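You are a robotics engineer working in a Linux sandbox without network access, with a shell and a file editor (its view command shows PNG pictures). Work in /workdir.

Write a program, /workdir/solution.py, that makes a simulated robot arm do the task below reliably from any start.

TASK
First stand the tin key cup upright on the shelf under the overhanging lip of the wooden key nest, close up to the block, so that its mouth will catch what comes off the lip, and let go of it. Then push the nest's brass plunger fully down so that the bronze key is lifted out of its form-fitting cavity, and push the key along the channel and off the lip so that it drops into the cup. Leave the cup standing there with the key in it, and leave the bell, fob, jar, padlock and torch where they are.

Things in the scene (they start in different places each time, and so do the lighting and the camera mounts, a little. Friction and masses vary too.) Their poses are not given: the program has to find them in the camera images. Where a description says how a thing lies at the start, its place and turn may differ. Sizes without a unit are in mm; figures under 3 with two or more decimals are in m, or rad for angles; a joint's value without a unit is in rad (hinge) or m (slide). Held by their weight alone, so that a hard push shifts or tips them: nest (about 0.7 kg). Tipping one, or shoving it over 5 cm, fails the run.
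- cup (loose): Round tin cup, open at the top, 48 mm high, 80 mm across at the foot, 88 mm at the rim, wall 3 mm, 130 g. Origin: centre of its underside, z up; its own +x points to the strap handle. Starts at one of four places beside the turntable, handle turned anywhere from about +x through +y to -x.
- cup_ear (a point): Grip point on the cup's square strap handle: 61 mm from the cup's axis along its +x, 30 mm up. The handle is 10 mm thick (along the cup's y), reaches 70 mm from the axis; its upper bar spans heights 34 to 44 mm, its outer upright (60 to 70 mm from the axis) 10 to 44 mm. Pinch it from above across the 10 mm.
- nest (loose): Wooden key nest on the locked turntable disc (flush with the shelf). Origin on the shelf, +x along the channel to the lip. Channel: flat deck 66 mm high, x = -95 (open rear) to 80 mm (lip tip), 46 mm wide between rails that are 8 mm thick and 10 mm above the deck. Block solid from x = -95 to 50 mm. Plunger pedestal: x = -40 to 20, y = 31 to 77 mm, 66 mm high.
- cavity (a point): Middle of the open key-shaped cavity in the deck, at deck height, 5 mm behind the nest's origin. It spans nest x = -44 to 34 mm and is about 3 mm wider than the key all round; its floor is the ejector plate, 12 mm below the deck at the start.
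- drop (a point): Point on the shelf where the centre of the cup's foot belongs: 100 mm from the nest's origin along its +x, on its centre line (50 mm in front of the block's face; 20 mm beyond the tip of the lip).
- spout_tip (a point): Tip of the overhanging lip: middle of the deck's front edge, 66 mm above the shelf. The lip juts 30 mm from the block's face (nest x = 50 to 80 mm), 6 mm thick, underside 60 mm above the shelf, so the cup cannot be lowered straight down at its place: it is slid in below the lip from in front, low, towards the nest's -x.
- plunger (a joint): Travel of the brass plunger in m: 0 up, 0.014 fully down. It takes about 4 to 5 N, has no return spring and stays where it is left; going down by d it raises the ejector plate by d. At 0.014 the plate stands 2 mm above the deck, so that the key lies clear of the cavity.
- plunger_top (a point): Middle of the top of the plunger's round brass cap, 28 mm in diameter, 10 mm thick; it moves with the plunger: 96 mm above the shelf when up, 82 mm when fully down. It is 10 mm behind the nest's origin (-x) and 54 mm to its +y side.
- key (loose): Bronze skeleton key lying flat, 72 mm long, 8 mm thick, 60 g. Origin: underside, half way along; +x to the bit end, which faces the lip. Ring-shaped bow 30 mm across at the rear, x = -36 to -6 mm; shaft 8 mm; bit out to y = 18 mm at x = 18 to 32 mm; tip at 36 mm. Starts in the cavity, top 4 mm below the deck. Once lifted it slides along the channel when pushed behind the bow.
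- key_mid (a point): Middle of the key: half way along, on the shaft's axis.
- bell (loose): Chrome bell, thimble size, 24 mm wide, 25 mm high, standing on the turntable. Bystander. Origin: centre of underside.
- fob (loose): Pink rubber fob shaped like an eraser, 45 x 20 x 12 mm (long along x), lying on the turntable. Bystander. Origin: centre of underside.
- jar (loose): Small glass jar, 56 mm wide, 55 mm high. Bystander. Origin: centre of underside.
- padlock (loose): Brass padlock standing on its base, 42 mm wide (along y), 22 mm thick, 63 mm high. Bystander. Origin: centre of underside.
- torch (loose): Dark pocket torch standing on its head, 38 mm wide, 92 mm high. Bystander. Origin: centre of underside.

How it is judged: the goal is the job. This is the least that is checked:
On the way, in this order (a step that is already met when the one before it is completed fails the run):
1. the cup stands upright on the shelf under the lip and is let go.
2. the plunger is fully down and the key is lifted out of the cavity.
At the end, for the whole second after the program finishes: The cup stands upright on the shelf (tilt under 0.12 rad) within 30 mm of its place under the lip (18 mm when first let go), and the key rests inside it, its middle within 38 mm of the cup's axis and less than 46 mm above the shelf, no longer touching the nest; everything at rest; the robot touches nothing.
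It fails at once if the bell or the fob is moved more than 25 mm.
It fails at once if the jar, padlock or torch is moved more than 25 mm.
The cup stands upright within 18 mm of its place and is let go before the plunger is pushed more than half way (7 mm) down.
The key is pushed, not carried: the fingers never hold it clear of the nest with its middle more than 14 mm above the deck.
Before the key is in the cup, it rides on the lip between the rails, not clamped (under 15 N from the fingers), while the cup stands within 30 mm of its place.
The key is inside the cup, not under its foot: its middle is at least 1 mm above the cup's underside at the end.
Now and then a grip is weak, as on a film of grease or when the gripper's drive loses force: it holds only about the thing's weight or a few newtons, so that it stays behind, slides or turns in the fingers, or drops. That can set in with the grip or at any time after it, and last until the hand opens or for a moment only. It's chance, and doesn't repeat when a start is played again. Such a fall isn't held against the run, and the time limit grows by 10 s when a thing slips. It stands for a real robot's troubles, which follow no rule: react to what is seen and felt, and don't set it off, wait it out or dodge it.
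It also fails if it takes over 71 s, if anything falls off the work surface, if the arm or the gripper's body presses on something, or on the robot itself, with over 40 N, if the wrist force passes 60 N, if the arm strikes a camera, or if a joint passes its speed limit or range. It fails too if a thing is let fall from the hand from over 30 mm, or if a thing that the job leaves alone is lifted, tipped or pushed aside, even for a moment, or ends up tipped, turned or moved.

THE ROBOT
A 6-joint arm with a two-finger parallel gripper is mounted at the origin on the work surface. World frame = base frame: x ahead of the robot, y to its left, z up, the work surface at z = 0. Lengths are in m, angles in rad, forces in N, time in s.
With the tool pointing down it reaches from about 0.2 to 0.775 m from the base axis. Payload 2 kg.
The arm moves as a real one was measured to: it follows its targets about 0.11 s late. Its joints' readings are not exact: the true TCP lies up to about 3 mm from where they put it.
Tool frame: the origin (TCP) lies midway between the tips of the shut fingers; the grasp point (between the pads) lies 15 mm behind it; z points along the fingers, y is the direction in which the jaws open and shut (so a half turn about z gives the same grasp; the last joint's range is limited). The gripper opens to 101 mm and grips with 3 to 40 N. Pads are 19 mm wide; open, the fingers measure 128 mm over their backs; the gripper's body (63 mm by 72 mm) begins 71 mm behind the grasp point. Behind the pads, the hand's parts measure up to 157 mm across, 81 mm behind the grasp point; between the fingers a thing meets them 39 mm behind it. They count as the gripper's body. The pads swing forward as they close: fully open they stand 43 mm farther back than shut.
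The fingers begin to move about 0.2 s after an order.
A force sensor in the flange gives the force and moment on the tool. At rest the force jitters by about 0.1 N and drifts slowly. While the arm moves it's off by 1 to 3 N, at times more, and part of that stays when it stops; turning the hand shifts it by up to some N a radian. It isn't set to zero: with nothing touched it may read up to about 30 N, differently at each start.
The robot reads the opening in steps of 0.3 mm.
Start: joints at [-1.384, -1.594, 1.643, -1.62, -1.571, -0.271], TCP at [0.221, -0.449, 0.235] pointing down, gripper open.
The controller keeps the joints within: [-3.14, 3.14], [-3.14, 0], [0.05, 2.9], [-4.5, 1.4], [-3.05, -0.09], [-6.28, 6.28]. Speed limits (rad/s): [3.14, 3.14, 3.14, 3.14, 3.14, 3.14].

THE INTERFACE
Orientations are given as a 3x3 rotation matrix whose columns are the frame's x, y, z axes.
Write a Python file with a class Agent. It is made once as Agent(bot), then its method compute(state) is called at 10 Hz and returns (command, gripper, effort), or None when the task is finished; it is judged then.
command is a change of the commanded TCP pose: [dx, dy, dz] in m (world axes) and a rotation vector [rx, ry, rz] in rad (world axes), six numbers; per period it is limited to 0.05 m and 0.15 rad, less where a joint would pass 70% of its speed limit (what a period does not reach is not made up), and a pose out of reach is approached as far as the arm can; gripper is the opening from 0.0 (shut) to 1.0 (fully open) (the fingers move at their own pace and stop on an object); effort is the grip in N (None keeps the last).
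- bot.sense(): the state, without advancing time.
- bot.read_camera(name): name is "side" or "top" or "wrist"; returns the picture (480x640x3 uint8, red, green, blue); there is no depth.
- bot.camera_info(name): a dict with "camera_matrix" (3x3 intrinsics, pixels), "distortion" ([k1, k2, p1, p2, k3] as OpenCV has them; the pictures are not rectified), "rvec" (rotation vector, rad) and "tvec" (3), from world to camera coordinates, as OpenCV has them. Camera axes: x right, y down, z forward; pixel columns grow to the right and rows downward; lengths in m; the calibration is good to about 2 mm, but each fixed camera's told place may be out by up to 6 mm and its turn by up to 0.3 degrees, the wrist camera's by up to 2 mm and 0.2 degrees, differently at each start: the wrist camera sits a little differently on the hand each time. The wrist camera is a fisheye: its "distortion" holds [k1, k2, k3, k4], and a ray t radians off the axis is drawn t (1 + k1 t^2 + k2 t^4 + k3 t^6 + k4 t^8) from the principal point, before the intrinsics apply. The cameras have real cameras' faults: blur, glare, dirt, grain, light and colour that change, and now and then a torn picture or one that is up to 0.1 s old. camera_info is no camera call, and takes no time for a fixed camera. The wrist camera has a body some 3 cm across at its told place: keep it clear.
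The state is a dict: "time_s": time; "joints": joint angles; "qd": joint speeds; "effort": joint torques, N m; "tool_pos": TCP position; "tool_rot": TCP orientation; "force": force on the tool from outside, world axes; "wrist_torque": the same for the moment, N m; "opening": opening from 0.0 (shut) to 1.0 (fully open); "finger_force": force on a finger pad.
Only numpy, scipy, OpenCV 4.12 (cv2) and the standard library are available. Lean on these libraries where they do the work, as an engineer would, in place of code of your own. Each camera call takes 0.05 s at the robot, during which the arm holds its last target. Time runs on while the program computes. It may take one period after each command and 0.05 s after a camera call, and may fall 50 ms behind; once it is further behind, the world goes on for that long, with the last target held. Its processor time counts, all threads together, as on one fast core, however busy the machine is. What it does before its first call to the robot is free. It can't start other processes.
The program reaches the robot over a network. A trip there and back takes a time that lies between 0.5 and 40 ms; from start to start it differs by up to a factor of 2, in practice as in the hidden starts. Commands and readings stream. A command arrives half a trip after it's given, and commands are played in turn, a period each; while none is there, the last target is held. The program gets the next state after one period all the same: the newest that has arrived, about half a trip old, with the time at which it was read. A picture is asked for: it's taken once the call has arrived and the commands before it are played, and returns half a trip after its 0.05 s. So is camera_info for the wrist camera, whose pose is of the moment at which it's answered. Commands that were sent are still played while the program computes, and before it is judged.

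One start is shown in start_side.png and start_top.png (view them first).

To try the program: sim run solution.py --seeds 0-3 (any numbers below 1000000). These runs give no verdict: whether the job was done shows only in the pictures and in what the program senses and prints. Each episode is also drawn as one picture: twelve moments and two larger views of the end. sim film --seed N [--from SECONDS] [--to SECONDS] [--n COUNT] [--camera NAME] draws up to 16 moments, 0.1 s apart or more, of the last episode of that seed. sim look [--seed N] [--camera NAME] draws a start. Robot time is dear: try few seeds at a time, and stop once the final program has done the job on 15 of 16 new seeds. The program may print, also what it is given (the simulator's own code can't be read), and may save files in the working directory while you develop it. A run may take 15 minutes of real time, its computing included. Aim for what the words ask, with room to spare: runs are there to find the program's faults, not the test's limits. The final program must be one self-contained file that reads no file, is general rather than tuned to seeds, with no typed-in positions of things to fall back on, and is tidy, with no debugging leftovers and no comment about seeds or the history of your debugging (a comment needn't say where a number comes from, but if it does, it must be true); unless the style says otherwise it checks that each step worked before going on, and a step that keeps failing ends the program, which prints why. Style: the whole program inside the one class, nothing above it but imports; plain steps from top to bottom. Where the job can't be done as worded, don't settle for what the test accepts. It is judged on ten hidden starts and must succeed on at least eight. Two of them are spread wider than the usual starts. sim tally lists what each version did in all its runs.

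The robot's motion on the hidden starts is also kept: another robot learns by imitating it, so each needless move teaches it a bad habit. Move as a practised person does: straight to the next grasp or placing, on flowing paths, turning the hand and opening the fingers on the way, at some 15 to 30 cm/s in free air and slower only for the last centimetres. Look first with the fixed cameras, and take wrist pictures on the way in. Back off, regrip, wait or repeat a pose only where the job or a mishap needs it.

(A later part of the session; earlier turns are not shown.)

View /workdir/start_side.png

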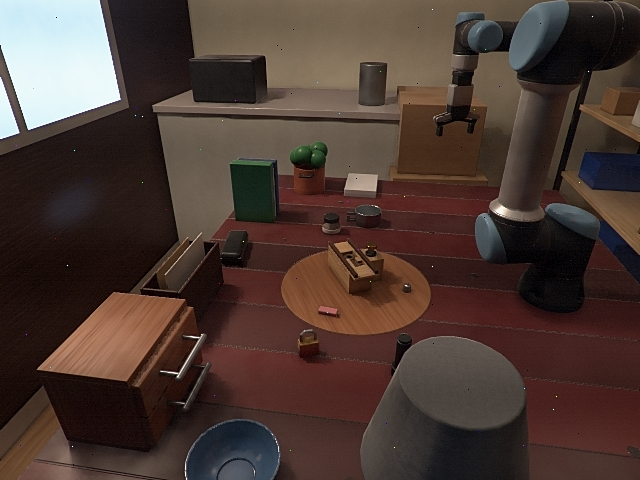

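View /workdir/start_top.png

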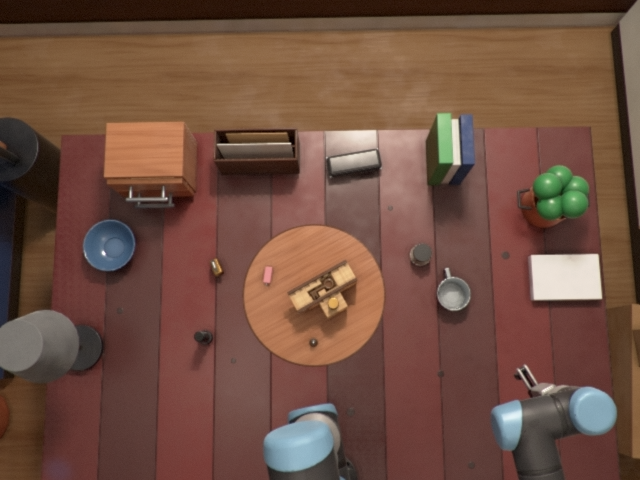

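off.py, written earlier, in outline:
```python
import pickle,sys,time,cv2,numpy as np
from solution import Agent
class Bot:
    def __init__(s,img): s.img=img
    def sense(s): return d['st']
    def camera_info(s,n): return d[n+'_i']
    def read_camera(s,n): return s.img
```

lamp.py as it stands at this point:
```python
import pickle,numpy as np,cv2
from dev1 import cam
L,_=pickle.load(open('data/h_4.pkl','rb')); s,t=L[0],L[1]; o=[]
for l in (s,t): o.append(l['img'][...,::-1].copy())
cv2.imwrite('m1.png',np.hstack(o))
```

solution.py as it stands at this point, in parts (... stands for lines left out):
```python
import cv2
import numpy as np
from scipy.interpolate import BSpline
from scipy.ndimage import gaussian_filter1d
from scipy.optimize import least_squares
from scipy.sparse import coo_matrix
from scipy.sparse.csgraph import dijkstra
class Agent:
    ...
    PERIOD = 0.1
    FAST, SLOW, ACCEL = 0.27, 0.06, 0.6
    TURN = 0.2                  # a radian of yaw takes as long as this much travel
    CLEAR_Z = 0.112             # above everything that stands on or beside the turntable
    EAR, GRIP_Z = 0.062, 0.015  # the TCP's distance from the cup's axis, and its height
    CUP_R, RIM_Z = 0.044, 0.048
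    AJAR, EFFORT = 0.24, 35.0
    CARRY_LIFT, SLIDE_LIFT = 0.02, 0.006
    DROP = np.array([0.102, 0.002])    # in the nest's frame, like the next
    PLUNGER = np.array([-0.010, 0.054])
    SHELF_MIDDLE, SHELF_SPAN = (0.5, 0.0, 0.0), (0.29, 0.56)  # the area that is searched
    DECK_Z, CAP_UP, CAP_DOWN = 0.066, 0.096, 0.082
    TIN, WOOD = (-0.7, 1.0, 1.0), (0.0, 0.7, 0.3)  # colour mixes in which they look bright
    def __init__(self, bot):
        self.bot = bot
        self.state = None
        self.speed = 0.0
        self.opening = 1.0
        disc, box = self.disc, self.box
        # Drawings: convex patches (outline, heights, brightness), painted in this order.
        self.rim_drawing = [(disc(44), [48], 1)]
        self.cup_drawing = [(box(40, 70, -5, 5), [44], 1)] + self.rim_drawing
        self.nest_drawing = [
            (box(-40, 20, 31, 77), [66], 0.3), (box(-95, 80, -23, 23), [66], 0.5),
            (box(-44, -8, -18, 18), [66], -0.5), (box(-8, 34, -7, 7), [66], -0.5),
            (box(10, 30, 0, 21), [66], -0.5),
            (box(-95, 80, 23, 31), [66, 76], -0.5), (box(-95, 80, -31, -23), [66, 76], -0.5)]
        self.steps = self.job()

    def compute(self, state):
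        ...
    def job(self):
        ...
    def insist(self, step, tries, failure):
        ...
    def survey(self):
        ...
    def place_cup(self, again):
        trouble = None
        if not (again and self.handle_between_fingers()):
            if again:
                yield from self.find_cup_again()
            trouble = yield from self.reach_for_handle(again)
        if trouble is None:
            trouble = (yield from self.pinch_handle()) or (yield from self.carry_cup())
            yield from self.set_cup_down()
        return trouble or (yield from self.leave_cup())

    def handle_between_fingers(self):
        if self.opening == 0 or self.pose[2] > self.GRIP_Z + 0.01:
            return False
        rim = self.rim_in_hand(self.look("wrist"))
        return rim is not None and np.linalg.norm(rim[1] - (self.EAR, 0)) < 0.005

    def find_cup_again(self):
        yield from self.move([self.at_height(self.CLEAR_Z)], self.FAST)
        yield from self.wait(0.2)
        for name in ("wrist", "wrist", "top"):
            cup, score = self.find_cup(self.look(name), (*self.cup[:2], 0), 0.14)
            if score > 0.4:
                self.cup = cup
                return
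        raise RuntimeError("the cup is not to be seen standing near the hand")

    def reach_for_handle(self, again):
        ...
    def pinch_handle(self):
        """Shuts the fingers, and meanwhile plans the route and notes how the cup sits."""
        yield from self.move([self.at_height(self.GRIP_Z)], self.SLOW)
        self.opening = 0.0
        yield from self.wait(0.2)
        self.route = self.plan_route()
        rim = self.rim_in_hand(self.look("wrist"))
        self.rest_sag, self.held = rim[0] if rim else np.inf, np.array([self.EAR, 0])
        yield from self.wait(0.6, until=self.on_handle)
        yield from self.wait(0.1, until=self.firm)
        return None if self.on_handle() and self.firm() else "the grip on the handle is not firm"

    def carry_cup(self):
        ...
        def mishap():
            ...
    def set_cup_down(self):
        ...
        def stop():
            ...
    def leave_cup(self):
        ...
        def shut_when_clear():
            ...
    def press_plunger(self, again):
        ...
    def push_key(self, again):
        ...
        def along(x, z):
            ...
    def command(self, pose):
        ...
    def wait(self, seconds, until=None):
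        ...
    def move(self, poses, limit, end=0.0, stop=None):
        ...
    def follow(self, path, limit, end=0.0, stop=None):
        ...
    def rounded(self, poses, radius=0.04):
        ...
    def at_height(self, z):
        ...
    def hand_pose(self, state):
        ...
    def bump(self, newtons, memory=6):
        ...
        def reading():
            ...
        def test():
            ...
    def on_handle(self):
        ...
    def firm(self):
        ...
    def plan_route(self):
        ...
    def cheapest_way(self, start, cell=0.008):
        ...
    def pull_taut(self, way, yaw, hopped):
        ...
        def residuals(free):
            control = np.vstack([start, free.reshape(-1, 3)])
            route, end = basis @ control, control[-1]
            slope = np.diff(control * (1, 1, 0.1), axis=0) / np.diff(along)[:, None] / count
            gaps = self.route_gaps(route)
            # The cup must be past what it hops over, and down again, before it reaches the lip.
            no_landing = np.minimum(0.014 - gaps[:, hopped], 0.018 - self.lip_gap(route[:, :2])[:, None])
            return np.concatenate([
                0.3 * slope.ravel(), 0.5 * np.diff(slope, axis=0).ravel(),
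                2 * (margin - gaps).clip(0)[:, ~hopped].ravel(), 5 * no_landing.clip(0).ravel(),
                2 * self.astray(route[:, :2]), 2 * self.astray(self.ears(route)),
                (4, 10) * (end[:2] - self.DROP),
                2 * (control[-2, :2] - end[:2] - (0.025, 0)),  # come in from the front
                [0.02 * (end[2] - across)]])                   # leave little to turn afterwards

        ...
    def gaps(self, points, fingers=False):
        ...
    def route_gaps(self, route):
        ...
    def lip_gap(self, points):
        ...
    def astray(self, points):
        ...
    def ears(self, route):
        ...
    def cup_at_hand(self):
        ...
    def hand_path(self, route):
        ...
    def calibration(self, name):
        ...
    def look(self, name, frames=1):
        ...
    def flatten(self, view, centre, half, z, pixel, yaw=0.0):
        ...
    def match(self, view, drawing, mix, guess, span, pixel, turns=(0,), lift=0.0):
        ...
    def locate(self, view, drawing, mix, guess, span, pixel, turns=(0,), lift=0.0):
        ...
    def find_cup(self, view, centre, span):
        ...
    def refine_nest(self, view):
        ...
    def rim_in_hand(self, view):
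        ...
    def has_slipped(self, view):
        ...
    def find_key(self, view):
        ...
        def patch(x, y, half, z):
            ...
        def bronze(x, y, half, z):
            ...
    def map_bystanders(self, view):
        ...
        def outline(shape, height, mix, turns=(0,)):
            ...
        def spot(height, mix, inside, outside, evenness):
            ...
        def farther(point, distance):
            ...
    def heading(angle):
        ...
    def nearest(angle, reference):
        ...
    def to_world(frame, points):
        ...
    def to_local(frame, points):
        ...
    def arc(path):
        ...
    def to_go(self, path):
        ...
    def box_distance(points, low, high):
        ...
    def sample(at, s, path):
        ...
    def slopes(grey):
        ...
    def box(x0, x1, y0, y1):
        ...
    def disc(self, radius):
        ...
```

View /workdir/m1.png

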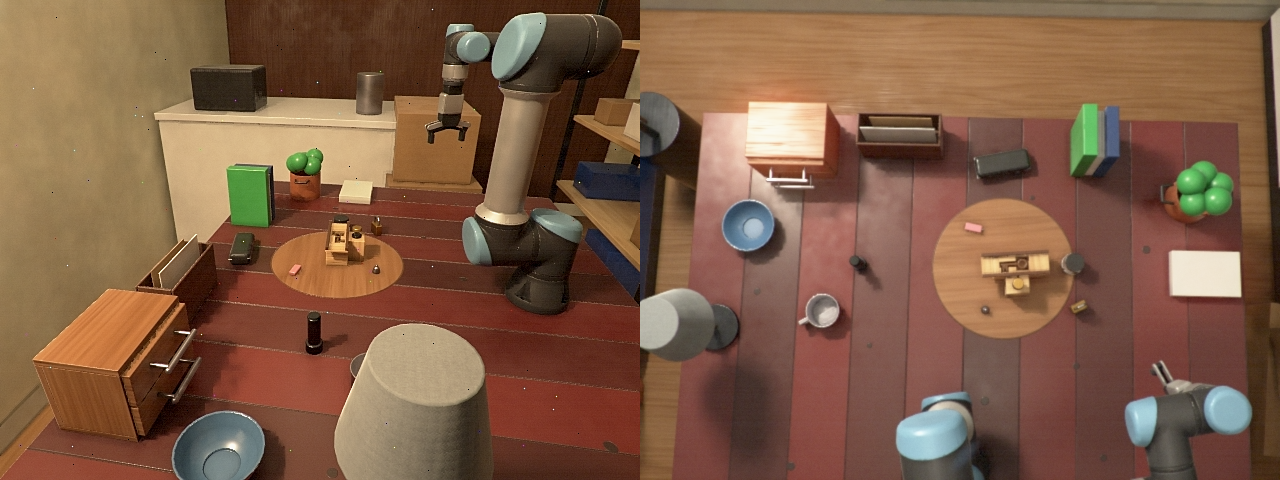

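```bash
cd /workdir; cat >> lamp.py <<'E'
def ray(l,p):
    c=cam(l['info']); u=cv2.undistortPoints(np.array([[p]],float),c['K'],c['D'])[0,0]; d=c['R'].T@np.r_[u,1]; return -c['R'].T@c['t'],d/np.linalg.norm(d)
def tri(p,q):
    A=0;b=0
    for o,d in (ray(s,p),ray(t,q)): M=np.eye(3)-np.outer(d,d); A=A+M; b=b+M@o
    return np.linalg.solve(A,b)
def at(p,z): o,d=ray(t,p); return o+d*(z-o[2])/d[2]
c=tri((426,362),(14,323)); print('shade top',c,'base',at((77,326),.01))
for z in (.25,.28,.32): print('shade lower edge',at((75,324),z))
print('bowl edge',at((135,226),.05),'drawer handle',at((174,186),.1),'books',at((440,176),.0),'white',at((530,275),.02))
from off import mk
P=[]
for k in range(200):
    a=mk(k); a.survey(); P.append([*a.to_world(a.cup,(.062,0)),*a.cup[:2],k])
P=np.array(P); print(P[np.argsort(np.linalg.norm(P[:,:2]-c[:2],axis=1))[:5]]); print(P[np.argsort(-np.linalg.norm(P[:,:2],axis=1))[:4]])
E
python3 lamp.py
```

```text
shade top [0.34932592 0.65679021 0.33095117] base [0.3521331  0.65110302 0.01      ]
shade lower edge [0.35320887 0.55825163 0.25      ]
shade lower edge [0.352698   0.54592446 0.28      ]
shade lower edge [0.35201683 0.52948824 0.32      ]
bowl edge [0.61884298 0.50124041 0.05      ] drawer handle [0.71756847 0.3905946  0.1       ] books [ 0.78733903 -0.31783643  0.        ] white [ 0.51524276 -0.5538317   0.02      ]
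[[  0.444   0.467   0.411   0.414  64.   ]
 [  0.38    0.422   0.345   0.371 133.   ]
 [  0.472   0.446   0.499   0.39   53.   ]
 [  0.348   0.41    0.407   0.393  96.   ]
 [  0.392   0.411   0.436   0.367 184.   ]]
[[  0.679  -0.26    0.619  -0.273 128.   ]
 [  0.645  -0.304   0.643  -0.242  84.   ]
 [  0.662  -0.257   0.636  -0.314  36.   ]
 [  0.553  -0.438   0.491  -0.443  87.   ]]
```

```bash
cd /workdir; python3 - <<'E'
s=open('solution.py').read()
def rep(a,b):
    global s
    assert s.count(a)==1,a
    s=s.replace(a,b)
def between(a,b,new):
    global s
    i=s.index(a); j=s.index(b,i); s=s[:i]+new+s[j:]
rep("""            yield from self.set_cup_down()
""","""            if trouble:  # the jolt of a sudden stop must not be taken for the shelf
                yield from self.wait(0.3, until=lambda: abs(self.state["qd"]).max() < 0.03)
            yield from self.set_cup_down()
""".replace('abs(self.state["qd"])','np.abs(self.state["qd"])'))
between("    def handle_between_fingers","    def find_cup_again",'''    def handle_between_fingers(self):
        """Whether the cup, just let go, stands so that it can be pinched again at once."""
        if self.opening == 0 or self.pose[2] > self.GRIP_Z + self.CARRY_LIFT + 0.002:
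            return False
        rim = self.rim_in_hand(self.look("wrist"))
        if rim is None or np.any(abs(rim[1] - (self.EAR, 0)) > (0.008, 0.004)):
            return False
        self.cup[:2] = self.to_world(self.pose[[0, 1, 3]], rim[1])
        return True

''')
rep("""        yield from self.move([self.at_height(self.GRIP_Z)], self.SLOW)
        self.opening = 0.0
""","""        ear = self.cup[:2] - self.EAR * self.heading(self.pose[3])
        yield from self.move([[*ear, self.GRIP_Z, self.pose[3]]], self.SLOW)
        self.opening = 0.0
""")
rep("self.wait(0.1, until=self.firm)","self.wait(0.2, until=self.firm)")
rep("""        self.state = None
        self.speed = 0.0
        self.opening = 1.0
""","""        self.state = self.pose = None       # the newest reading; the pose last commanded
        self.speed, self.opening = 0.0, 1.0
        self.nest = self.cup = self.key = None
""")
open('solution.py','w').write(s)
E
cat solution.py; awk 'length>100{print FILENAME": "FNR}' solution.py
```

```text
import cv2
import numpy as np
from scipy.interpolate import BSpline
from scipy.ndimage import gaussian_filter1d
from scipy.optimize import least_squares
from scipy.sparse import coo_matrix
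from scipy.sparse.csgraph import dijkstra


class Agent:
    """Stands the cup under the nest's lip, presses the plunger, pushes the key into the cup.

    The hand always points down, so its pose is (x, y, z, yaw), yaw being the heading of the
    tool's x axis, the side that the wrist camera is on. A thing's pose is (x, y, yaw).
    Units are m, rad, N and s; only the drawings of things are in mm.
    """

    PERIOD = 0.1
    FAST, SLOW, ACCEL = 0.27, 0.06, 0.6
    TURN = 0.2                  # a radian of yaw takes as long as this much travel
    CLEAR_Z = 0.112             # above everything that stands on or beside the turntable
    EAR, GRIP_Z = 0.062, 0.015  # the TCP's distance from the cup's axis, and its height
    CUP_R, RIM_Z = 0.044, 0.048
    AJAR, EFFORT = 0.24, 35.0
    CARRY_LIFT, SLIDE_LIFT = 0.02, 0.006
    DROP = np.array([0.102, 0.002])    # in the nest's frame, like the next
    PLUNGER = np.array([-0.010, 0.054])
    SHELF_MIDDLE, SHELF_SPAN = (0.5, 0.0, 0.0), (0.29, 0.56)  # the area that is searched
    DECK_Z, CAP_UP, CAP_DOWN = 0.066, 0.096, 0.082
    TIN, WOOD = (-0.7, 1.0, 1.0), (0.0, 0.7, 0.3)  # colour mixes in which they look bright

    def __init__(self, bot):
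        self.bot = bot
        self.state = self.pose = None       # the newest reading; the pose last commanded
        self.speed, self.opening = 0.0, 1.0
        self.nest = self.cup = self.key = None
        disc, box = self.disc, self.box
        # Drawings: convex patches (outline, heights, brightness), painted in this order.
        self.rim_drawing = [(disc(44), [48], 1)]
        self.cup_drawing = [(box(40, 70, -5, 5), [44], 1)] + self.rim_drawing
        self.nest_drawing = [
            (box(-40, 20, 31, 77), [66], 0.3), (box(-95, 80, -23, 23), [66], 0.5),
            (box(-44, -8, -18, 18), [66], -0.5), (box(-8, 34, -7, 7), [66], -0.5),
            (box(10, 30, 0, 21), [66], -0.5),
            (box(-95, 80, 23, 31), [66, 76], -0.5), (box(-95, 80, -31, -23), [66, 76], -0.5)]
        self.steps = self.job()

    def compute(self, state):
        self.state = state
        try:
            return next(self.steps, None)
        except RuntimeError as why:
            print("Stopped:", why)
            return None

    # ------------------------------------------------------------------ the job

    def job(self):
        self.pose = self.hand_pose(self.state)
        self.survey()
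        yield from self.insist(self.place_cup, 5, "the cup could not be stood under the lip")
        yield from self.insist(self.press_plunger, 3, "the plunger did not go fully down")
        yield from self.insist(self.push_key, 3, "the key did not drop into the cup")

    def insist(self, step, tries, failure):
        """Runs a step, which returns what went wrong or else None, until it works."""
        for attempt in range(tries):
            trouble = yield from step(again=attempt > 0)
            if trouble is None:
                return
            print(f"{self.state['time_s']:.1f} s: {trouble}")
        raise RuntimeError(failure)

    def survey(self):
        """Finds the nest, the cup and the bystanders with the top camera."""
        self.wrist_lens, rotation, shift = self.calibration("wrist")
        state = self.bot.sense()
        self.mount = rotation @ state["tool_rot"], rotation @ state["tool_pos"] + shift
        for _ in range(3):
            view = self.look("top", frames=3)
            rough, _ = self.locate(view, self.nest_drawing, self.WOOD, self.SHELF_MIDDLE,
                                   self.SHELF_SPAN, 0.005, np.arange(0, 360, 10))
            self.nest, nest_score = self.locate(view, self.nest_drawing, self.WOOD, rough,
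                                                0.01, 0.00125, np.arange(-8, 9))
            self.cup, cup_score = self.find_cup(view, self.SHELF_MIDDLE, self.SHELF_SPAN)
            if min(nest_score, cup_score) > 0.35:
                break
        else:
            raise RuntimeError("the top camera does not show both the nest and the cup")
        self.map_bystanders(view)
        # The hand works the plunger and the key with its camera across the channel.
        self.across = self.nearest(self.nest[2] - np.pi / 2, self.pose[3])

    def place_cup(self, again):
        trouble = None
        if not (again and self.handle_between_fingers()):
            if again:
                yield from self.find_cup_again()
            trouble = yield from self.reach_for_handle(again)
        if trouble is None:
            trouble = (yield from self.pinch_handle()) or (yield from self.carry_cup())
            if trouble:  # the jolt of a sudden stop must not be taken for the shelf
                yield from self.wait(0.3, until=lambda: np.abs(self.state["qd"]).max() < 0.03)
            yield from self.set_cup_down()
        return trouble or (yield from self.leave_cup())

    def handle_between_fingers(self):
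        """Whether the cup, just let go, stands so that it can be pinched again at once."""
        if self.opening == 0 or self.pose[2] > self.GRIP_Z + self.CARRY_LIFT + 0.002:
            return False
        rim = self.rim_in_hand(self.look("wrist"))
        if rim is None or np.any(abs(rim[1] - (self.EAR, 0)) > (0.008, 0.004)):
            return False
        self.cup[:2] = self.to_world(self.pose[[0, 1, 3]], rim[1])
        return True

    def find_cup_again(self):
        yield from self.move([self.at_height(self.CLEAR_Z)], self.FAST)
        yield from self.wait(0.2)
        for name in ("wrist", "wrist", "top"):
            cup, score = self.find_cup(self.look(name), (*self.cup[:2], 0), 0.14)
            if score > 0.4:
                self.cup = cup
                return
        raise RuntimeError("the cup is not to be seen standing near the hand")

    def reach_for_handle(self, again):
        """Comes down around the handle, aiming with a wrist picture on the way."""
        self.opening = self.AJAR
        yaw = self.nearest(self.cup[2] + np.pi, (self.pose[3] + self.across - np.pi / 2) / 2)
        ear = self.to_world(self.cup, (self.EAR, 0))
        above = [*ear, min(self.pose[2], self.CLEAR_Z + 0.025), yaw]
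        yield from self.move([above, [*ear, 0.078, yaw]], self.FAST, end=self.SLOW)
        for _ in range(2):
            cup, score = self.locate(self.look("wrist"), self.cup_drawing, self.TIN, self.cup,
                                     0.022, 0.001, np.arange(-10, 11, 2))
            if score > 0.4:
                if not again:  # the top camera's error is much the same for all that it saw
                    self.nest[:2] += cup[:2] - self.cup[:2]
                self.cup = cup
                break
        yaw = self.nearest(self.cup[2] + np.pi, yaw)
        ear = self.to_world(self.cup, (self.EAR, 0))
        bumped = self.bump(8)
        if (yield from self.move([[*ear, 0.058, yaw], [*ear, self.GRIP_Z, yaw]], 0.1, stop=bumped)):
            return None
        return "the fingers met something on the way down to the handle"

    def pinch_handle(self):
        """Shuts the fingers, and meanwhile plans the route and notes how the cup sits."""
        ear = self.cup[:2] - self.EAR * self.heading(self.pose[3])
        yield from self.move([[*ear, self.GRIP_Z, self.pose[3]]], self.SLOW)
        self.opening = 0.0
        yield from self.wait(0.2)
        self.route = self.plan_route()
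        rim = self.rim_in_hand(self.look("wrist"))
        self.rest_sag, self.held = rim[0] if rim else np.inf, np.array([self.EAR, 0])
        yield from self.wait(0.6, until=self.on_handle)
        yield from self.wait(0.2, until=self.firm)
        return None if self.on_handle() and self.firm() else "the grip on the handle is not firm"

    def carry_cup(self):
        """Carries the cup along the route, watching the grip, and slides it under the lip."""
        bumped = self.bump(12)

        def mishap():
            room_below = self.gaps(self.to_local(self.nest, [self.cup_at_hand()])).min() > 0
            return bumped() or not self.on_handle() or (room_below and not self.firm())

        lifted = self.at_height(self.GRIP_Z + min(self.CARRY_LIFT, self.route[0, 2]))
        if (not (yield from self.move([lifted], 0.12, stop=mishap))
                or self.has_slipped(self.look("wrist"))):
            return "the cup did not come up with the hand"

        split = np.argmax(self.to_go(self.route[:, :2]) < 0.035)
        path = self.hand_path(self.route[:split + 1])
        limit = np.interp(self.to_go(path[:, :3]), (0.005, 0.07), (self.SLOW, self.FAST))
        if not (yield from self.follow(path, limit, 0.04, mishap)):
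            return "the grip gave way, or the cup met something, on the way to the lip"

        view = self.look("wrist")
        if self.has_slipped(view):
            return "the cup has slipped in the fingers"
        self.refine_nest(view)
        if not (yield from self.follow(self.hand_path(self.route[split:]), self.SLOW, stop=mishap)):
            return "the grip gave way, or the cup met something, under the lip"
        return None

    def set_cup_down(self):
        """Lowers the cup where the hand is and lets go of it, unless it is lost already."""
        self.cup[:2] = self.cup_at_hand()
        touched = self.bump(6)

        def stop():
            return touched() or not self.on_handle()

        if not stop():
            path = np.linspace(self.pose, self.at_height(self.GRIP_Z), 30)
            limit = np.interp(path[:, 2] - self.GRIP_Z, (0.006, 0.04), (0.02, 0.1))
            yield from self.follow(path, limit, stop=stop)
        if self.state["opening"] > 0.05:
            self.opening = self.AJAR
            yield from self.wait(1.0, until=lambda: self.state["opening"] > 0.125)

    def leave_cup(self):
        """Rises, crosses to the plunger, and looks from there whether the cup stands right."""
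        def shut_when_clear():
            if self.state["tool_pos"][2] > self.RIM_Z + 0.005:
                self.opening = 0.0

        top, cap = self.CLEAR_Z + 0.012, self.to_world(self.nest, self.PLUNGER)
        yield from self.move([self.at_height(top), [*cap, top, self.across],
                              [*cap, self.CAP_UP + 0.012, self.across]],
                             self.FAST, stop=shut_when_clear)
        yield from self.wait(0.1)
        for _ in range(2):
            view = self.look("wrist")
            self.refine_nest(view)
            cup, score = self.locate(view, self.rim_drawing, self.TIN, self.cup, 0.03, 0.001)
            if score > 0.33:
                self.cup = cup
                break
        else:
            print("The rim can't be made out; going by where the cup was let go.")
        if np.linalg.norm(self.to_local(self.nest, self.cup[:2]) - (0.1, 0)) > 0.015:
            return "the cup stands off its place"
        return None

    def press_plunger(self, again):
        """Presses the cap until it meets its stop, which also tells the nest's true height."""
        cap = self.to_world(self.nest, self.PLUNGER)
        if again:
            yield from self.move([[*cap, self.CLEAR_Z, self.across]], 0.15)
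            yield from self.wait(0.2)
            self.refine_nest(self.look("wrist"))
            cap = self.to_world(self.nest, self.PLUNGER)
        stopped = self.bump(9, memory=100)
        free = ((yield from self.move([[*cap, self.CAP_UP + 0.005, self.across],
                                       [*cap, self.CAP_DOWN + 0.004, self.across]],
                                      0.045, end=0.01, stop=stopped))
                and (yield from self.move([self.at_height(self.CAP_DOWN - 0.007)], 0.01,
                                          stop=stopped)))
        self.z_error = self.state["tool_pos"][2] - self.CAP_DOWN
        if free or not -0.006 < self.z_error < 0.004:
            yield from self.move([self.at_height(self.CLEAR_Z)], 0.15)
            return "the plunger's stop was not felt where it should be"
        return None

    def push_key(self, again):
        """Dips the shut fingers into the channel behind the bow and sweeps the key off the lip.

        The finger's friction holds the bow down, so that a level push would carry the bit out
        to the cup's far rim. The finger therefore rises once the key's weight is past the edge,
        and lets the key dive. A key that has stayed on the lip gets a level push to the end.
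        """
        def along(x, z):
            return [*self.to_world(self.nest, (x, 0)), z + self.z_error, self.across]

        if again and self.key == "still in the cavity":
            trouble = yield from self.press_plunger(again)
            if trouble:
                return trouble
        low, over = self.DECK_Z + 0.005, max(self.CAP_DOWN + 0.012, self.pose[2])
        yield from self.move([self.at_height(over + self.z_error), along(-0.068, over),
                              along(-0.068, low + 0.008)], 0.16, end=self.SLOW)
        if again and self.key == "caught on the lip":
            finish = [along(0.045, low), along(0.055, low - 0.002), along(0.085, low - 0.002)]
        else:
            finish = [along(0.04, low), along(0.07, low + 0.012)]
        sweep = self.rounded([self.pose, along(-0.068, low), *finish, along(0.1, self.CLEAR_Z)], 0.008)
        if not (yield from self.follow(sweep, 0.08, stop=self.bump(10))):
            yield from self.move([self.at_height(self.CLEAR_Z), along(0.1, self.CLEAR_Z)], 0.15)
        yield from self.wait(0.2)
        self.key = self.find_key(self.look("wrist"))
        if self.key != "in the cup":
            yield from self.wait(0.3)
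            self.key = self.find_key(self.look("wrist"))
        if self.key in ("still in the cavity", "caught on the lip"):
            return f"the key is {self.key}"
        print(f"Done: the key is {self.key}.")
        return None

    # ------------------------------------------------------------------ motion

    def command(self, pose):
        step, self.pose = pose - self.pose, np.array(pose)
        return [*step[:3], 0.0, 0.0, step[3]], self.opening, self.EFFORT

    def wait(self, seconds, until=None):
        self.speed, self.state = 0.0, self.bot.sense()
        for _ in range(round(seconds / self.PERIOD)):
            if until and until():
                return
            yield self.command(self.pose)

    def move(self, poses, limit, end=0.0, stop=None):
        return (yield from self.follow(self.rounded([self.pose, *poses]), limit, end, stop))

    def follow(self, path, limit, end=0.0, stop=None):
        """Runs along a dense path within a speed limit; False if stop() cut it short."""
        scaled = path * (1, 1, 1, self.TURN)
        s = self.arc(scaled)
        if s[-1] < 1e-4:
            return True
        grid = np.linspace(0, s[-1], int(s[-1] / 0.002) + 4)
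< truncated lines 306-439 >
...103, 0.008, across - 0.1)
        least_turn = np.clip(yaw, across - 2.0, across - 0.8)
        fits = []
        for end_yaw, delay in ((least_turn, 1), (least_turn, 3), (across - 0.4, 1), (across - 2.5, 1)):
            guess = np.c_[self.sample(along * s[-1], s, way), yaw + along ** delay * (end_yaw - yaw)]
            fits.append(least_squares(
                residuals, guess[1:].ravel(), bounds=(lower.ravel(), upper.ravel()),
                x_scale=np.tile((1, 1, 10), count - 1), max_nfev=20, ftol=0.005))
            control = np.vstack([start, min(fits, key=lambda fit: fit.cost).x.reshape(-1, 3)])
            if (self.route_gaps(basis @ control) > 0.6 * margin).all():
                break
        return BSpline(knots, control, 3)(np.linspace(0, 1, 400))

    def gaps(self, points, fingers=False):
        """Room that the cup, or the fingers, has to each bystander, the block and the pedestal."""
        x, y, radius, height = self.bystanders.T
        front = 0.08 if fingers else 0.05  # only the cup passes under the lip
        distances = np.c_[np.hypot(points[:, :1] - x, points[:, 1:] - y) - radius,
                          self.box_distance(points, (-0.095, -0.031), (front, 0.031)),
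                          self.box_distance(points, (-0.04, 0.0), (0.02, 0.077))]
        if fingers:  # their links are wider than their pads, which matters beside tall things
            return distances - np.interp(np.r_[height, 1, 1], (0.05, 0.075), (0.021, 0.035))
        return distances - self.CUP_R

    def route_gaps(self, route):
        return np.minimum(self.gaps(route[:, :2]), self.gaps(self.ears(route), fingers=True))

    def lip_gap(self, points):
        return self.box_distance(points, (0.05, -0.031), (0.08, 0.031)) - self.CUP_R

    def astray(self, points):
        """How far the points lie too near to the arm's base, or too far out."""
        reach = np.linalg.norm(points - self.base, axis=1)
        return (0.3 - reach).clip(0) + (reach - self.outermost).clip(0)

    def ears(self, route):
        return route[:, :2] - self.EAR * self.heading(route[:, -1])

    def cup_at_hand(self):
        return self.pose[:2] + self.EAR * self.heading(self.pose[3])

    def hand_path(self, route):
        """The hand's path, from where it is, that takes the cup along the route."""
        yaw = route[:, 3] + self.nest[2]
        xy = (self.to_world(self.nest, route[:, :2]) - self.held[0] * self.heading(yaw)
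              - self.held[1] * self.heading(yaw + np.pi / 2))
        path = np.c_[xy, self.GRIP_Z + route[:, 2], yaw]
        s = self.arc(xy)
        fade = (1 - s / min(s[-1] + 1e-9, 0.025)).clip(0)
        return np.vstack([self.pose, path + np.outer(fade, (self.pose - path[0]) * (1, 1, 0, 1))])

    # ------------------------------------------------------------------ vision

    def calibration(self, name):
        """A camera's lens, and the rotation and shift from the world to its frame."""
        info = self.bot.camera_info(name)
        matrix, distortion, rvec, tvec = (np.array(info[key], float) for key in (
            "camera_matrix", "distortion", "rvec", "tvec"))
        return (matrix, distortion), cv2.Rodrigues(rvec)[0], tvec

    def look(self, name, frames=1):
        """A picture, the median of so many frames, with its camera's model and pose."""
        before = self.hand_pose(self.bot.sense())
        pictures = [self.bot.read_camera(name) for _ in range(frames)]
        self.state = self.bot.sense()
        hand = self.hand_pose(self.state)
        hand = (hand + (*before[:3], self.nearest(before[3], hand[3]))) / 2
        if name == "wrist":
            x, y = self.heading(hand[3])
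            rotation = self.mount[0] @ np.array([[x, y, 0], [y, -x, 0], [0, 0, -1]])
            model, lens, shift = cv2.fisheye, self.wrist_lens, self.mount[1] - rotation @ hand[:3]
        else:
            model, (lens, rotation, shift) = cv2, self.calibration(name)
        picture = np.sort(pictures, axis=0)[frames // 2] if frames > 1 else pictures[0]
        return {"picture": picture, "model": model, "lens": lens, "rotation": rotation,
                "eye": -rotation.T @ shift, "hand": hand}

    def flatten(self, view, centre, half, z, pixel, yaw=0.0):
        """The picture redrawn as a map of the level z, 2 * half + 1 pixels wide and high."""
        corner = self.to_world((*centre[:2], yaw), -pixel * np.array(half))
        plane = np.column_stack([(*pixel * self.heading(yaw), 0),
                                 (*pixel * self.heading(yaw + np.pi / 2), 0),
                                 np.r_[corner, z] - view["eye"]])
        maps = view["model"].initUndistortRectifyMap(
            *view["lens"], np.eye(3), np.linalg.inv(view["rotation"] @ plane),
            (2 * int(half[0]) + 1, 2 * int(half[1]) + 1), cv2.CV_32FC1)
        return cv2.remap(view["picture"], *maps, cv2.INTER_LINEAR,
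                         borderMode=cv2.BORDER_REPLICATE).astype(np.float32)

    def match(self, view, drawing, mix, guess, span, pixel, turns=(0,), lift=0.0):
        """How well the drawing's edges fit, for each turn (degrees) and shift from the guess."""
        z = drawing[-1][1][0] / 1000 + lift
        size = int(max(np.hypot(*outline.T).max() for outline, _, _ in drawing) / 1000 / pixel) + 8
        half = np.round(np.ones(2) * span / pixel).astype(int) + size
        grey = self.flatten(view, guess, half, z, pixel) @ np.float32(mix)
        gx, gy = self.slopes(cv2.GaussianBlur(grey, (0, 0), 1.0))
        strength = np.hypot(gx, gy)
        strength += 2 * np.median(strength[::3, ::3]) + 1
        # Matching edge directions equals matching the drawing with their negative divergence.
        field = -self.slopes(gx / strength)[0] - self.slopes(gy / strength)[1]
        eye, scores = view["eye"], []
        for turn in turns:
            pose = (*guess[:2], guess[2] + np.radians(turn))
            canvas = np.full((2 * size + 1,) * 2, 128, np.uint8)
            for outline, heights, brightness in drawing:
                rays = self.to_world(pose, outline / 1000) - eye[:2]
                seen = np.vstack([rays * (z - eye[2]) / (h / 1000 + lift - eye[2]) for h in heights])
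                corners = np.int32(16 * ((seen + eye[:2] - guess[:2]) / pixel + size) + 0.5)
                cv2.fillConvexPoly(canvas, cv2.convexHull(corners), 128 + 120 * brightness,
                                   cv2.LINE_AA, 4)
            template = canvas.astype(np.float32) - 128
            scores.append(cv2.matchTemplate(field, template, cv2.TM_CCORR)
                          / cv2.magnitude(*self.slopes(template)).sum())
        return np.array(scores)

    def locate(self, view, drawing, mix, guess, span, pixel, turns=(0,), lift=0.0):
        """The best pose near the guess, and its score, which is 1 for a perfect fit."""
        scores = self.match(view, drawing, mix, guess, span, pixel, turns, lift)
        turn, row, column = np.unravel_index(scores.argmax(), scores.shape)
        step = (column - scores.shape[2] // 2) * pixel, (row - scores.shape[1] // 2) * pixel
        return np.add(guess, (*step, np.radians(turns[turn]))), scores.max()

    def find_cup(self, view, centre, span):
        rough, _ = self.locate(view, self.rim_drawing, self.TIN, centre, span, 0.0025)
        rough, _ = self.locate(view, self.cup_drawing, self.TIN, rough, 0.002, 0.002,
                               np.arange(0, 360, 6))
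        return self.locate(view, self.cup_drawing, self.TIN, rough, 0.004, 0.001, np.arange(-6, 7, 2))

    def refine_nest(self, view):
        nest, score = self.locate(view, self.nest_drawing, self.WOOD, self.nest, 0.015, 0.00125,
                                  np.arange(-2, 3))
        if score > 0.3:
            self.nest = nest

    def rim_in_hand(self, view):
        """How far the rim hangs below its place, and its middle in the hand's frame, if seen."""
        hand = view["hand"][[0, 1, 3]]
        guess = (*self.to_world(hand, (self.EAR, 0)), 0)
        lift = view["hand"][2] - self.GRIP_Z
        sags = np.arange(-0.006, 0.025, 0.003)
        poses, scores = zip(*(self.locate(view, self.rim_drawing, self.TIN, guess, 0.02, 0.001,
                                          lift=lift - sag) for sag in sags))
        if max(scores) < 0.4:
            return None
        weights = (np.array(scores) - 0.75 * max(scores)).clip(0)
        return np.average(sags, weights=weights), self.to_local(hand, poses[np.argmax(scores)][:2])

    def has_slipped(self, view):
        rim = self.rim_in_hand(view)
        if rim is None:
            return False
        sag, self.held = rim
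        return sag - self.rest_sag > 0.005 or np.linalg.norm(self.held - (self.EAR, 0)) > 0.008

    def find_key(self, view):
        """Where the key is, as seen from above the cup."""
        def patch(x, y, half, z):
            flat = self.flatten(view, self.to_world(self.nest, (x, y)), half, z, 0.001, self.nest[2])
            return cv2.medianBlur(flat, 5)

        def bronze(x, y, half, z):
            """How much warmer than the tin around them the warmest parts of a patch are."""
            warmth = patch(x, y, (half + 35, half + 35), z) @ np.float32((1, 0, -1))
            relief = cv2.morphologyEx(warmth, cv2.MORPH_TOPHAT, np.ones((35, 35), np.uint8))
            return np.percentile(relief[35:-35, 35:-35], 85)

        cup = self.to_local(self.nest, self.cup[:2])
        if bronze(0.094, 0.004, 10, self.DECK_Z - 0.003) > 30:
            return "caught on the lip"
        if bronze(cup[0] + 0.005, cup[1], 24, 0.007) > 22:
            return "in the cup"
        deck = patch(-0.068, 0.002, (16, 12), self.DECK_Z)[..., 1]
        rail = patch(0.005, -0.027, (65, 2), self.DECK_Z + 0.01)[..., 1]
        plate = patch(-0.026, 0, (12, 11), self.DECK_Z + 0.002)[..., 1]
        if np.ptp(np.percentile(plate, (10, 90))) > 0.27 * (np.median(deck) - np.median(rail)):
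            return "still in the cavity"
        return "gone from the nest, though it can't be made out in the cup"

    def map_bystanders(self, view):
        """Notes the bystanders as rows of (x, y, radius, height) in the nest's frame."""
        pixel, centre, half = 0.0025, (0.56, 0, 0), np.array([116, 204])
        places = (np.mgrid[-half[1]:half[1] + 1, -half[0]:half[0] + 1][::-1].transpose(1, 2, 0)
                  * pixel + centre[:2])

        def outline(shape, height, mix, turns=(0,)):
            return self.match(view, [(shape, [height], 1)], mix, centre, half * pixel, pixel,
                              turns).max(0).clip(0)

        def spot(height, mix, inside, outside, evenness):
            """How much darker than its ground a round thing is on all of its sides."""
            flat = np.log(self.flatten(view, centre, half, height / 1000, pixel) + 10)
            grey = cv2.GaussianBlur(flat @ np.float32(mix), (0, 0), 1.2)
            steps = [np.roll(grey, np.int32(np.round(way * outside)), (0, 1))
                     - np.roll(grey, np.int32(np.round(way * inside)), (0, 1))
                     for way in self.heading(np.arange(12) * np.pi / 6) / 1000 / pixel]
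            return (np.mean(steps, 0) - evenness * np.std(steps, 0)).clip(0)

        def farther(point, distance):
            return np.linalg.norm(places - point, axis=2) > distance

        x, y = np.moveaxis(self.to_local(self.nest, places), 2, 0)
        free = ~((abs(x + 0.008) < 0.108) & (abs(y) < 0.051)
                 | (abs(x + 0.01) < 0.06) & (abs(y - 0.046) < 0.046))
        free &= farther(self.cup[:2], 0.064) & farther(self.to_world(self.cup, (0.06, 0)), 0.026)
        on_disc = ~farther(self.to_world(self.nest, (0.025, 0)), 0.16)
        free &= farther(self.to_world(self.nest, self.DROP), 0.06)
        free &= farther((0, 0), 0.3) & ~farther((0, 0), 0.8)
        inner = ~farther((0, 0), 0.74) & (abs(places[..., 1]) < 0.44)
        turns = np.arange(0, 180, 22.5)
        fob = outline(self.box(-22, 22, -10, 10), 12, (0, -0.7, 1), turns) ** 2
        bell = spot(10, (1, -0.3, -0.2), 5, 17, 1.0)
        padlock = outline(self.box(-21, 21, -11, 11), 35, (-0.2, 1, -0.8), turns) ** 2
        torch = spot(45, (1, -0.3, 0), 7, 27, 0.8) * spot(45, (1, -0.8, 0), 7, 27, 0) ** 0.5
        jar = spot(53, (1, -1, 0), 18, 32, 0.6) * outline(self.disc(25), 53, (-1, 0.8, 0))
        kinds = [(fob, 0.025, 0.012), (bell, 0.013, 0.025),  # evidence, radius, height
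                 (padlock, 0.024, 0.063), (torch, 0.022, 0.092), (jar, 0.029, 0.055)]
        # First each thing's likeliest place away from the clutter, then any close rival to it.
        rows, peaks = [], []
        for areas in (2 * [on_disc] + 3 * [inner],) * 2 + (2 * [on_disc] + 3 * [~inner],):
            for kind, ((evidence, radius, height), area) in enumerate(zip(kinds, areas)):
                evidence = evidence * (free & area)
                at = np.unravel_index(evidence.argmax(), free.shape)
                peaks.append(evidence[at])
                if evidence[at] > 0.72 * peaks[kind]:
                    rows.append([*self.to_local(self.nest, places[at]), radius, height])
                    free &= farther(places[at], radius + 0.025)
        self.bystanders = np.array(rows)
        self.map_in_doubt = min(peaks[:len(kinds)]) < 0.035

    # ------------------------------------------------------------------ geometry

    @staticmethod
    def heading(angle):
        return np.stack([np.cos(angle), np.sin(angle)], axis=-1)

    @staticmethod
    def nearest(angle, reference):
        """The angle, give or take whole turns, that lies nearest to the reference."""
        return reference + (angle - reference + np.pi) % (2 * np.pi) - np.pi

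    @staticmethod
    def to_world(frame, points):
        c, s = np.cos(frame[2]), np.sin(frame[2])
        return np.dot(points, [[c, s], [-s, c]]) + frame[:2]

    @staticmethod
    def to_local(frame, points):
        c, s = np.cos(frame[2]), np.sin(frame[2])
        return np.dot(np.subtract(points, frame[:2]), [[c, -s], [s, c]])

    @staticmethod
    def arc(path):
        return np.r_[0, np.cumsum(np.linalg.norm(np.diff(path, axis=0), axis=1))]

    def to_go(self, path):
        return self.arc(path[::-1])[::-1]

    @staticmethod
    def box_distance(points, low, high):
        out = np.maximum(low - points, points - high)
        return np.hypot(*out.clip(0).T) + out.max(1).clip(max=0)

    @staticmethod
    def sample(at, s, path):
        return np.column_stack([np.interp(at, s, column) for column in path.T])

    @staticmethod
    def slopes(grey):
        return cv2.Sobel(grey, -1, 1, 0, scale=1 / 8), cv2.Sobel(grey, -1, 0, 1, scale=1 / 8)

    @staticmethod
    def box(x0, x1, y0, y1):
        return np.array([[x0, y0], [x1, y0], [x1, y1], [x0, y1]], float)

    def disc(self, radius):
        return radius * self.heading(np.arange(48) * np.pi / 24)
solution.py: 270
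solution.py: 429
solution.py: 442
solution.py: 443
solution.py: 545
solution.py: 565
solution.py: 596
```

```bash
cd /workdir; python3 - <<'E'
s=open('solution.py').read()
def rep(a,b):
    global s
    assert s.count(a)==1,a
    s=s.replace(a,b)
def between(a,b,new):
    global s
    i=s.index(a); j=s.index(b,i); s=s[:i]+new+s[j:]
rep("""        bumped = self.bump(8)
        if (yield from self.move([[*ear, 0.058, yaw], [*ear, self.GRIP_Z, yaw]], 0.1, stop=bumped)):
""","""        limit = 0.1 if score > 0.4 else 0.02  # without a good picture it goes by touch
        if (yield from self.move([[*ear, 0.058, yaw], [*ear, self.GRIP_Z, yaw]], limit,
                                 stop=self.bump(8))):
""")
rep("score > 0.33","score > 0.38")
rep("self.bump(9, memory=100)","self.bump(10, memory=100)")
rep("def shut_when_clear():","def shut_when_clear():  # called every period, and never stops the move")
rep("""        self.rest_sag, self.held = rim[0] if rim else np.inf, np.array([self.EAR, 0])
""","""        self.rest_sag = rim[0] if rim else np.inf
        self.held = np.array([self.EAR, 0])
""")
rep("""    def place_cup(self, again):
""",'''    def place_cup(self, again):
        """Takes the cup by its handle, stands it under the lip and goes on to the plunger."""
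''')
rep("""        sweep = self.rounded([self.pose, along(-0.068, low), *finish, along(0.1, self.CLEAR_Z)], 0.008)
""","""        above_cup = along(0.1, self.CLEAR_Z)
        sweep = self.rounded([self.pose, along(-0.068, low), *finish, above_cup], 0.008)
""")
rep("self.at_height(self.CLEAR_Z), along(0.1, self.CLEAR_Z)]","self.at_height(self.CLEAR_Z), above_cup]")
rep("""            no_landing = np.minimum(0.014 - gaps[:, hopped], 0.018 - self.lip_gap(route[:, :2])[:, None])
""","""            no_landing = np.minimum(0.014 - gaps.T[hopped], 0.018 - self.lip_gap(route[:, :2]))
""")
between("        fits = []\n","            fits.append(","""        turnings = (least_turn, 1), (least_turn, 3), (across - 0.4, 1), (across - 2.5, 1)
        places, fits = self.sample(along * s[-1], s, way), []
        for end_yaw, delay in turnings:  # tried until one leaves ample room
            guess = np.c_[places, yaw + along ** delay * (end_yaw - yaw)]
""")
rep("""                seen = np.vstack([rays * (z - eye[2]) / (h / 1000 + lift - eye[2]) for h in heights])
""","""                seen = np.vstack([rays * (z - eye[2]) / (height / 1000 + lift - eye[2])
                                  for height in heights])
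""")
rep("""rough, 0.004, 0.001, np.arange(-6, 7, 2))""","""rough, 0.004, 0.001,
                           np.arange(-6, 7, 2))""")
rep("""            flat = self.flatten(view, self.to_world(self.nest, (x, y)), half, z, 0.001, self.nest[2])
            return cv2.medianBlur(flat, 5)
""","""            centre = self.to_world(self.nest, (x, y))
            return cv2.medianBlur(self.flatten(view, centre, half, z, 0.001, self.nest[2]), 5)
""")
between("        x, y = np.moveaxis(","        turns = np.arange(0, 180","""        # No bystander can stand in the nest, the cup, the cup's place or out of the arm's reach.
        x, y = np.moveaxis(self.to_local(self.nest, places), 2, 0)
        free = ~((abs(x + 0.008) < 0.108) & (abs(y) < 0.051)
                 | (abs(x + 0.01) < 0.06) & (abs(y - 0.046) < 0.046))
        free &= farther(self.cup[:2], 0.064) & farther(self.to_world(self.cup, (0.06, 0)), 0.026)
        free &= farther(self.to_world(self.nest, self.DROP), 0.06)
        free &= farther((0, 0), 0.3) & ~farther((0, 0), 0.8)
        on_disc = ~farther(self.to_world(self.nest, (0.025, 0)), 0.16)
        inner = ~farther((0, 0), 0.74) & (abs(places[..., 1]) < 0.44)

""")
between("        kinds = [(fob","        self.bystanders = np.array(rows)","""        kinds = [(fob * on_disc, 0.025, 0.012), (bell * on_disc, 0.013, 0.025),
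                 (padlock, 0.024, 0.063), (torch, 0.022, 0.092), (jar, 0.029, 0.055)]

        # Each thing's likeliest place clear of the clutter at the shelf's edges comes first.
        # Any close rival to it, there or farther out, is kept away from as well.
        rows, peaks = [], []
        for area in (inner | on_disc, inner | on_disc, ~inner):
            for kind, (evidence, radius, height) in enumerate(kinds):
                evidence = evidence * (free & area)
                at = np.unravel_index(evidence.argmax(), free.shape)
                peaks.append(evidence[at])
                if evidence[at] > 0.72 * peaks[kind]:
                    rows.append([*self.to_local(self.nest, places[at]), radius, height])
                    free &= farther(places[at], radius + 0.025)
""")
rep("out of the arm's reach.","out of reach.")
rep("    DROP = np.array([0.102, 0.002])    # in the nest's frame, like the next\n    PLUNGER = np.array([-0.010, 0.054])","    DROP, PLUNGER = np.array([0.102, 0.002]), np.array([-0.01, 0.054])  # in the nest's frame")
rep("    AJAR, EFFORT = 0.24, 35.0","    AJAR, EFFORT = 0.24, 35.0   # the opening that fits around the handle; the grip")
open('solution.py','w').write(s)
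E
awk 'length>100{print FILENAME": "FNR}' solution.py
OMP_NUM_THREADS=1 python3 off.py "range(200)" > o2.txt; grep -c 'lift 20.0' o2.txt; awk '{for(i=1;i<=NF;i++) if($i=="3Dgap" && ($(i+1)<10 || $(i+3)<4 || NF>i+3 || /DOUBT/)) print}' o2.txt
python3 - <<'E'
from off import *
R=[]
for k in range(200):
    a=mk(k); v=a.look('top'); sc=a.match(v,a.nest_drawing,a.WOOD,a.SHELF_MIDDLE,a.SHELF_SPAN,.005,np.arange(0,360,10)).max((1,2)); b=sc.argmax()
    a.survey(); m=a.match(v,a.rim_drawing,a.TIN,a.SHELF_MIDDLE,a.SHELF_SPAN,.0025)[0]; _,s,_,p=cv2.minMaxLoc(m); cv2.circle(m,p,20,0,-1)
    h=a.match(v,a.cup_drawing,a.TIN,a.cup,.002,.002,np.arange(0,360,6)).max((1,2))
    R.append([a.locate(v,a.nest_drawing,a.WOOD,a.nest,.002,.00125)[1],sc[b]-np.roll(sc,-b)[4:-3].max(),s,s-m.max(),h[0]-h[4:-3].max()])
R=np.array(R); print(np.sort(R,0)[:4],R.argmin(0))
E
run(){ sim run dev_run.py --seeds $1 | grep -E 'seed.*ran|peaks|: the|Done|log|STOP|rim|rror|line'; }
cat solution.py wrap.txt > dev_run.py; cat >> dev_run.py <<E
    t0=None
    def carry_cup(s):
        if s.t0 is None: s.t0=s.state['time_s']
        return super().carry_cup()
    def age(s): return -1 if s.t0 is None else s.state['time_s']-s.t0
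    def on_handle(s): return 1.4<s.age()<2.4 or super().on_handle()
    def firm(s): return 1.4<s.age()<2.4 or super().firm()
    def command(s,p):
        c,o,e=super().command(p)
        return c,(.3 if 1.4<s.age()<1.85 else o),e
E
run 43
cat solution.py wrap.txt > dev_run.py; cat >> dev_run.py <<E
    n=0
    def plan_route(s):
        r=super().plan_route(); s.n+=1
        if s.n==1: r[:,0]+=np.linspace(0,.019,len(r))
        return r
E
run 46; python3 ver.py 30 31
```

View /workdir/m1.png

```text
178
3 0.13 0.03 5 gap 25.0 9.0 end [103.   2.] lift 20.0   3Dgap 25 lip 6 torch 0.014
11 0.14 0.15 9 gap -12.0 9.0 end [103.   2.] lift 112.0 DOUBT  3Dgap 14 lip 5
17 0.14 0.13 7 gap -27.0 8.0 end [102.   2.] lift 112.0 DOUBT  3Dgap 19 lip 5 torch 0.239 jar 0.091
30 0.14 0.25 5 gap -46.0 9.0 end [103.   2.] lift 37.0   3Dgap 9 lip 5
32 0.14 0.03 8 gap 27.0 9.0 end [103.   2.] lift 112.0 DOUBT  3Dgap 27 lip 5 jar 0.514
33 0.14 0.03 7 gap 25.0 9.0 end [103.   2.] lift 20.0   3Dgap 25 lip 6 torch 0.358
34 0.15 0.03 5 gap 24.0 9.0 end [103.   2.] lift 20.0   3Dgap 24 lip 6 torch 0.008
37 0.14 0.04 6 gap 27.0 9.0 end [103.   2.] lift 20.0   3Dgap 27 lip 6 torch 0.007
53 0.14 0.05 5 gap 25.0 9.0 end [103.   2.] lift 20.0   3Dgap 25 lip 6 torch 0.020
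68 0.14 0.32 6 gap -46.0 4.0 end [98.  4.] lift 37.0   3Dgap 5 lip 4
69 0.14 0.06 5 gap 23.0 9.0 end [103.   2.] lift 20.0   3Dgap 23 lip 6 torch 0.020
70 0.14 0.05 5 gap 24.0 9.0 end [103.   2.] lift 20.0   3Dgap 24 lip 6 torch 0.013
76 0.14 0.02 6 gap 24.0 9.0 end [103.   2.] lift 20.0   3Dgap 24 lip 6 torch 0.014
101 0.13 0.11 5 gap 6.0 5.0 end [99.  2.] lift 37.0   3Dgap 7 lip 4
151 0.13 0.08 6 gap 24.0 9.0 end [103.   2.] lift 112.0 DOUBT  3Dgap 25 lip 4
156 0.14 0.24 8 gap -45.0 9.0 end [103.   2.] lift 112.0 DOUBT  3Dgap 40 lip 5
[[0.373 0.062 0.54  0.093 0.088]
 [0.397 0.066 0.664 0.14  0.098]
 [0.409 0.079 0.675 0.169 0.103]
 [0.41  0.084 0.684 0.179 0.105]] [ 88  27 115 115  31]
seed 43: ran (42.44 s, 0.17 s of it while the program computed)
  peaks (forces smoothed over 0.04 s; joint_speed as a share of its limit): {'wrist_N': 2.56, 'joint_speed': 0.7}
    6.3 s: the grip gave way, or the cup met something, on the way to the lip
    14.8 s: the grip on the handle is not firm
    23.7 s: the grip on the handle is not firm
    30.1 s: the grip on the handle is not firm
    37.3 s: the grip on the handle is not firm
    STOPPED the cup could not be stood under the lip
    log 30
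seed 46: ran (32.02 s, 0.22 s of it while the program computed)
  peaks (forces smoothed over 0.04 s; joint_speed as a share of its limit): {'wrist_N': 20.38, 'joint_speed': 0.43}
    14.3 s: the cup stands off its place
    Done: the key is gone from the nest, though it can't be made out in the cup.
    log 31
30 moved ['0.0(0.99)', '0.0(0.99)', '0.0(0.98)', '1.1(0.98)', '1.1(0.57)'] nest [0. 0. 0.] cup [74.7 18.5] minff 0 lift 20
31 moved ['1.0(0.97)', '1.4(0.66)', '0.0(1.00)', '0.5(0.98)', '0.0(1.00)'] nest [ 1.   0.  -0.5] cup [98.1  1.2] minff 31 lift 6
```

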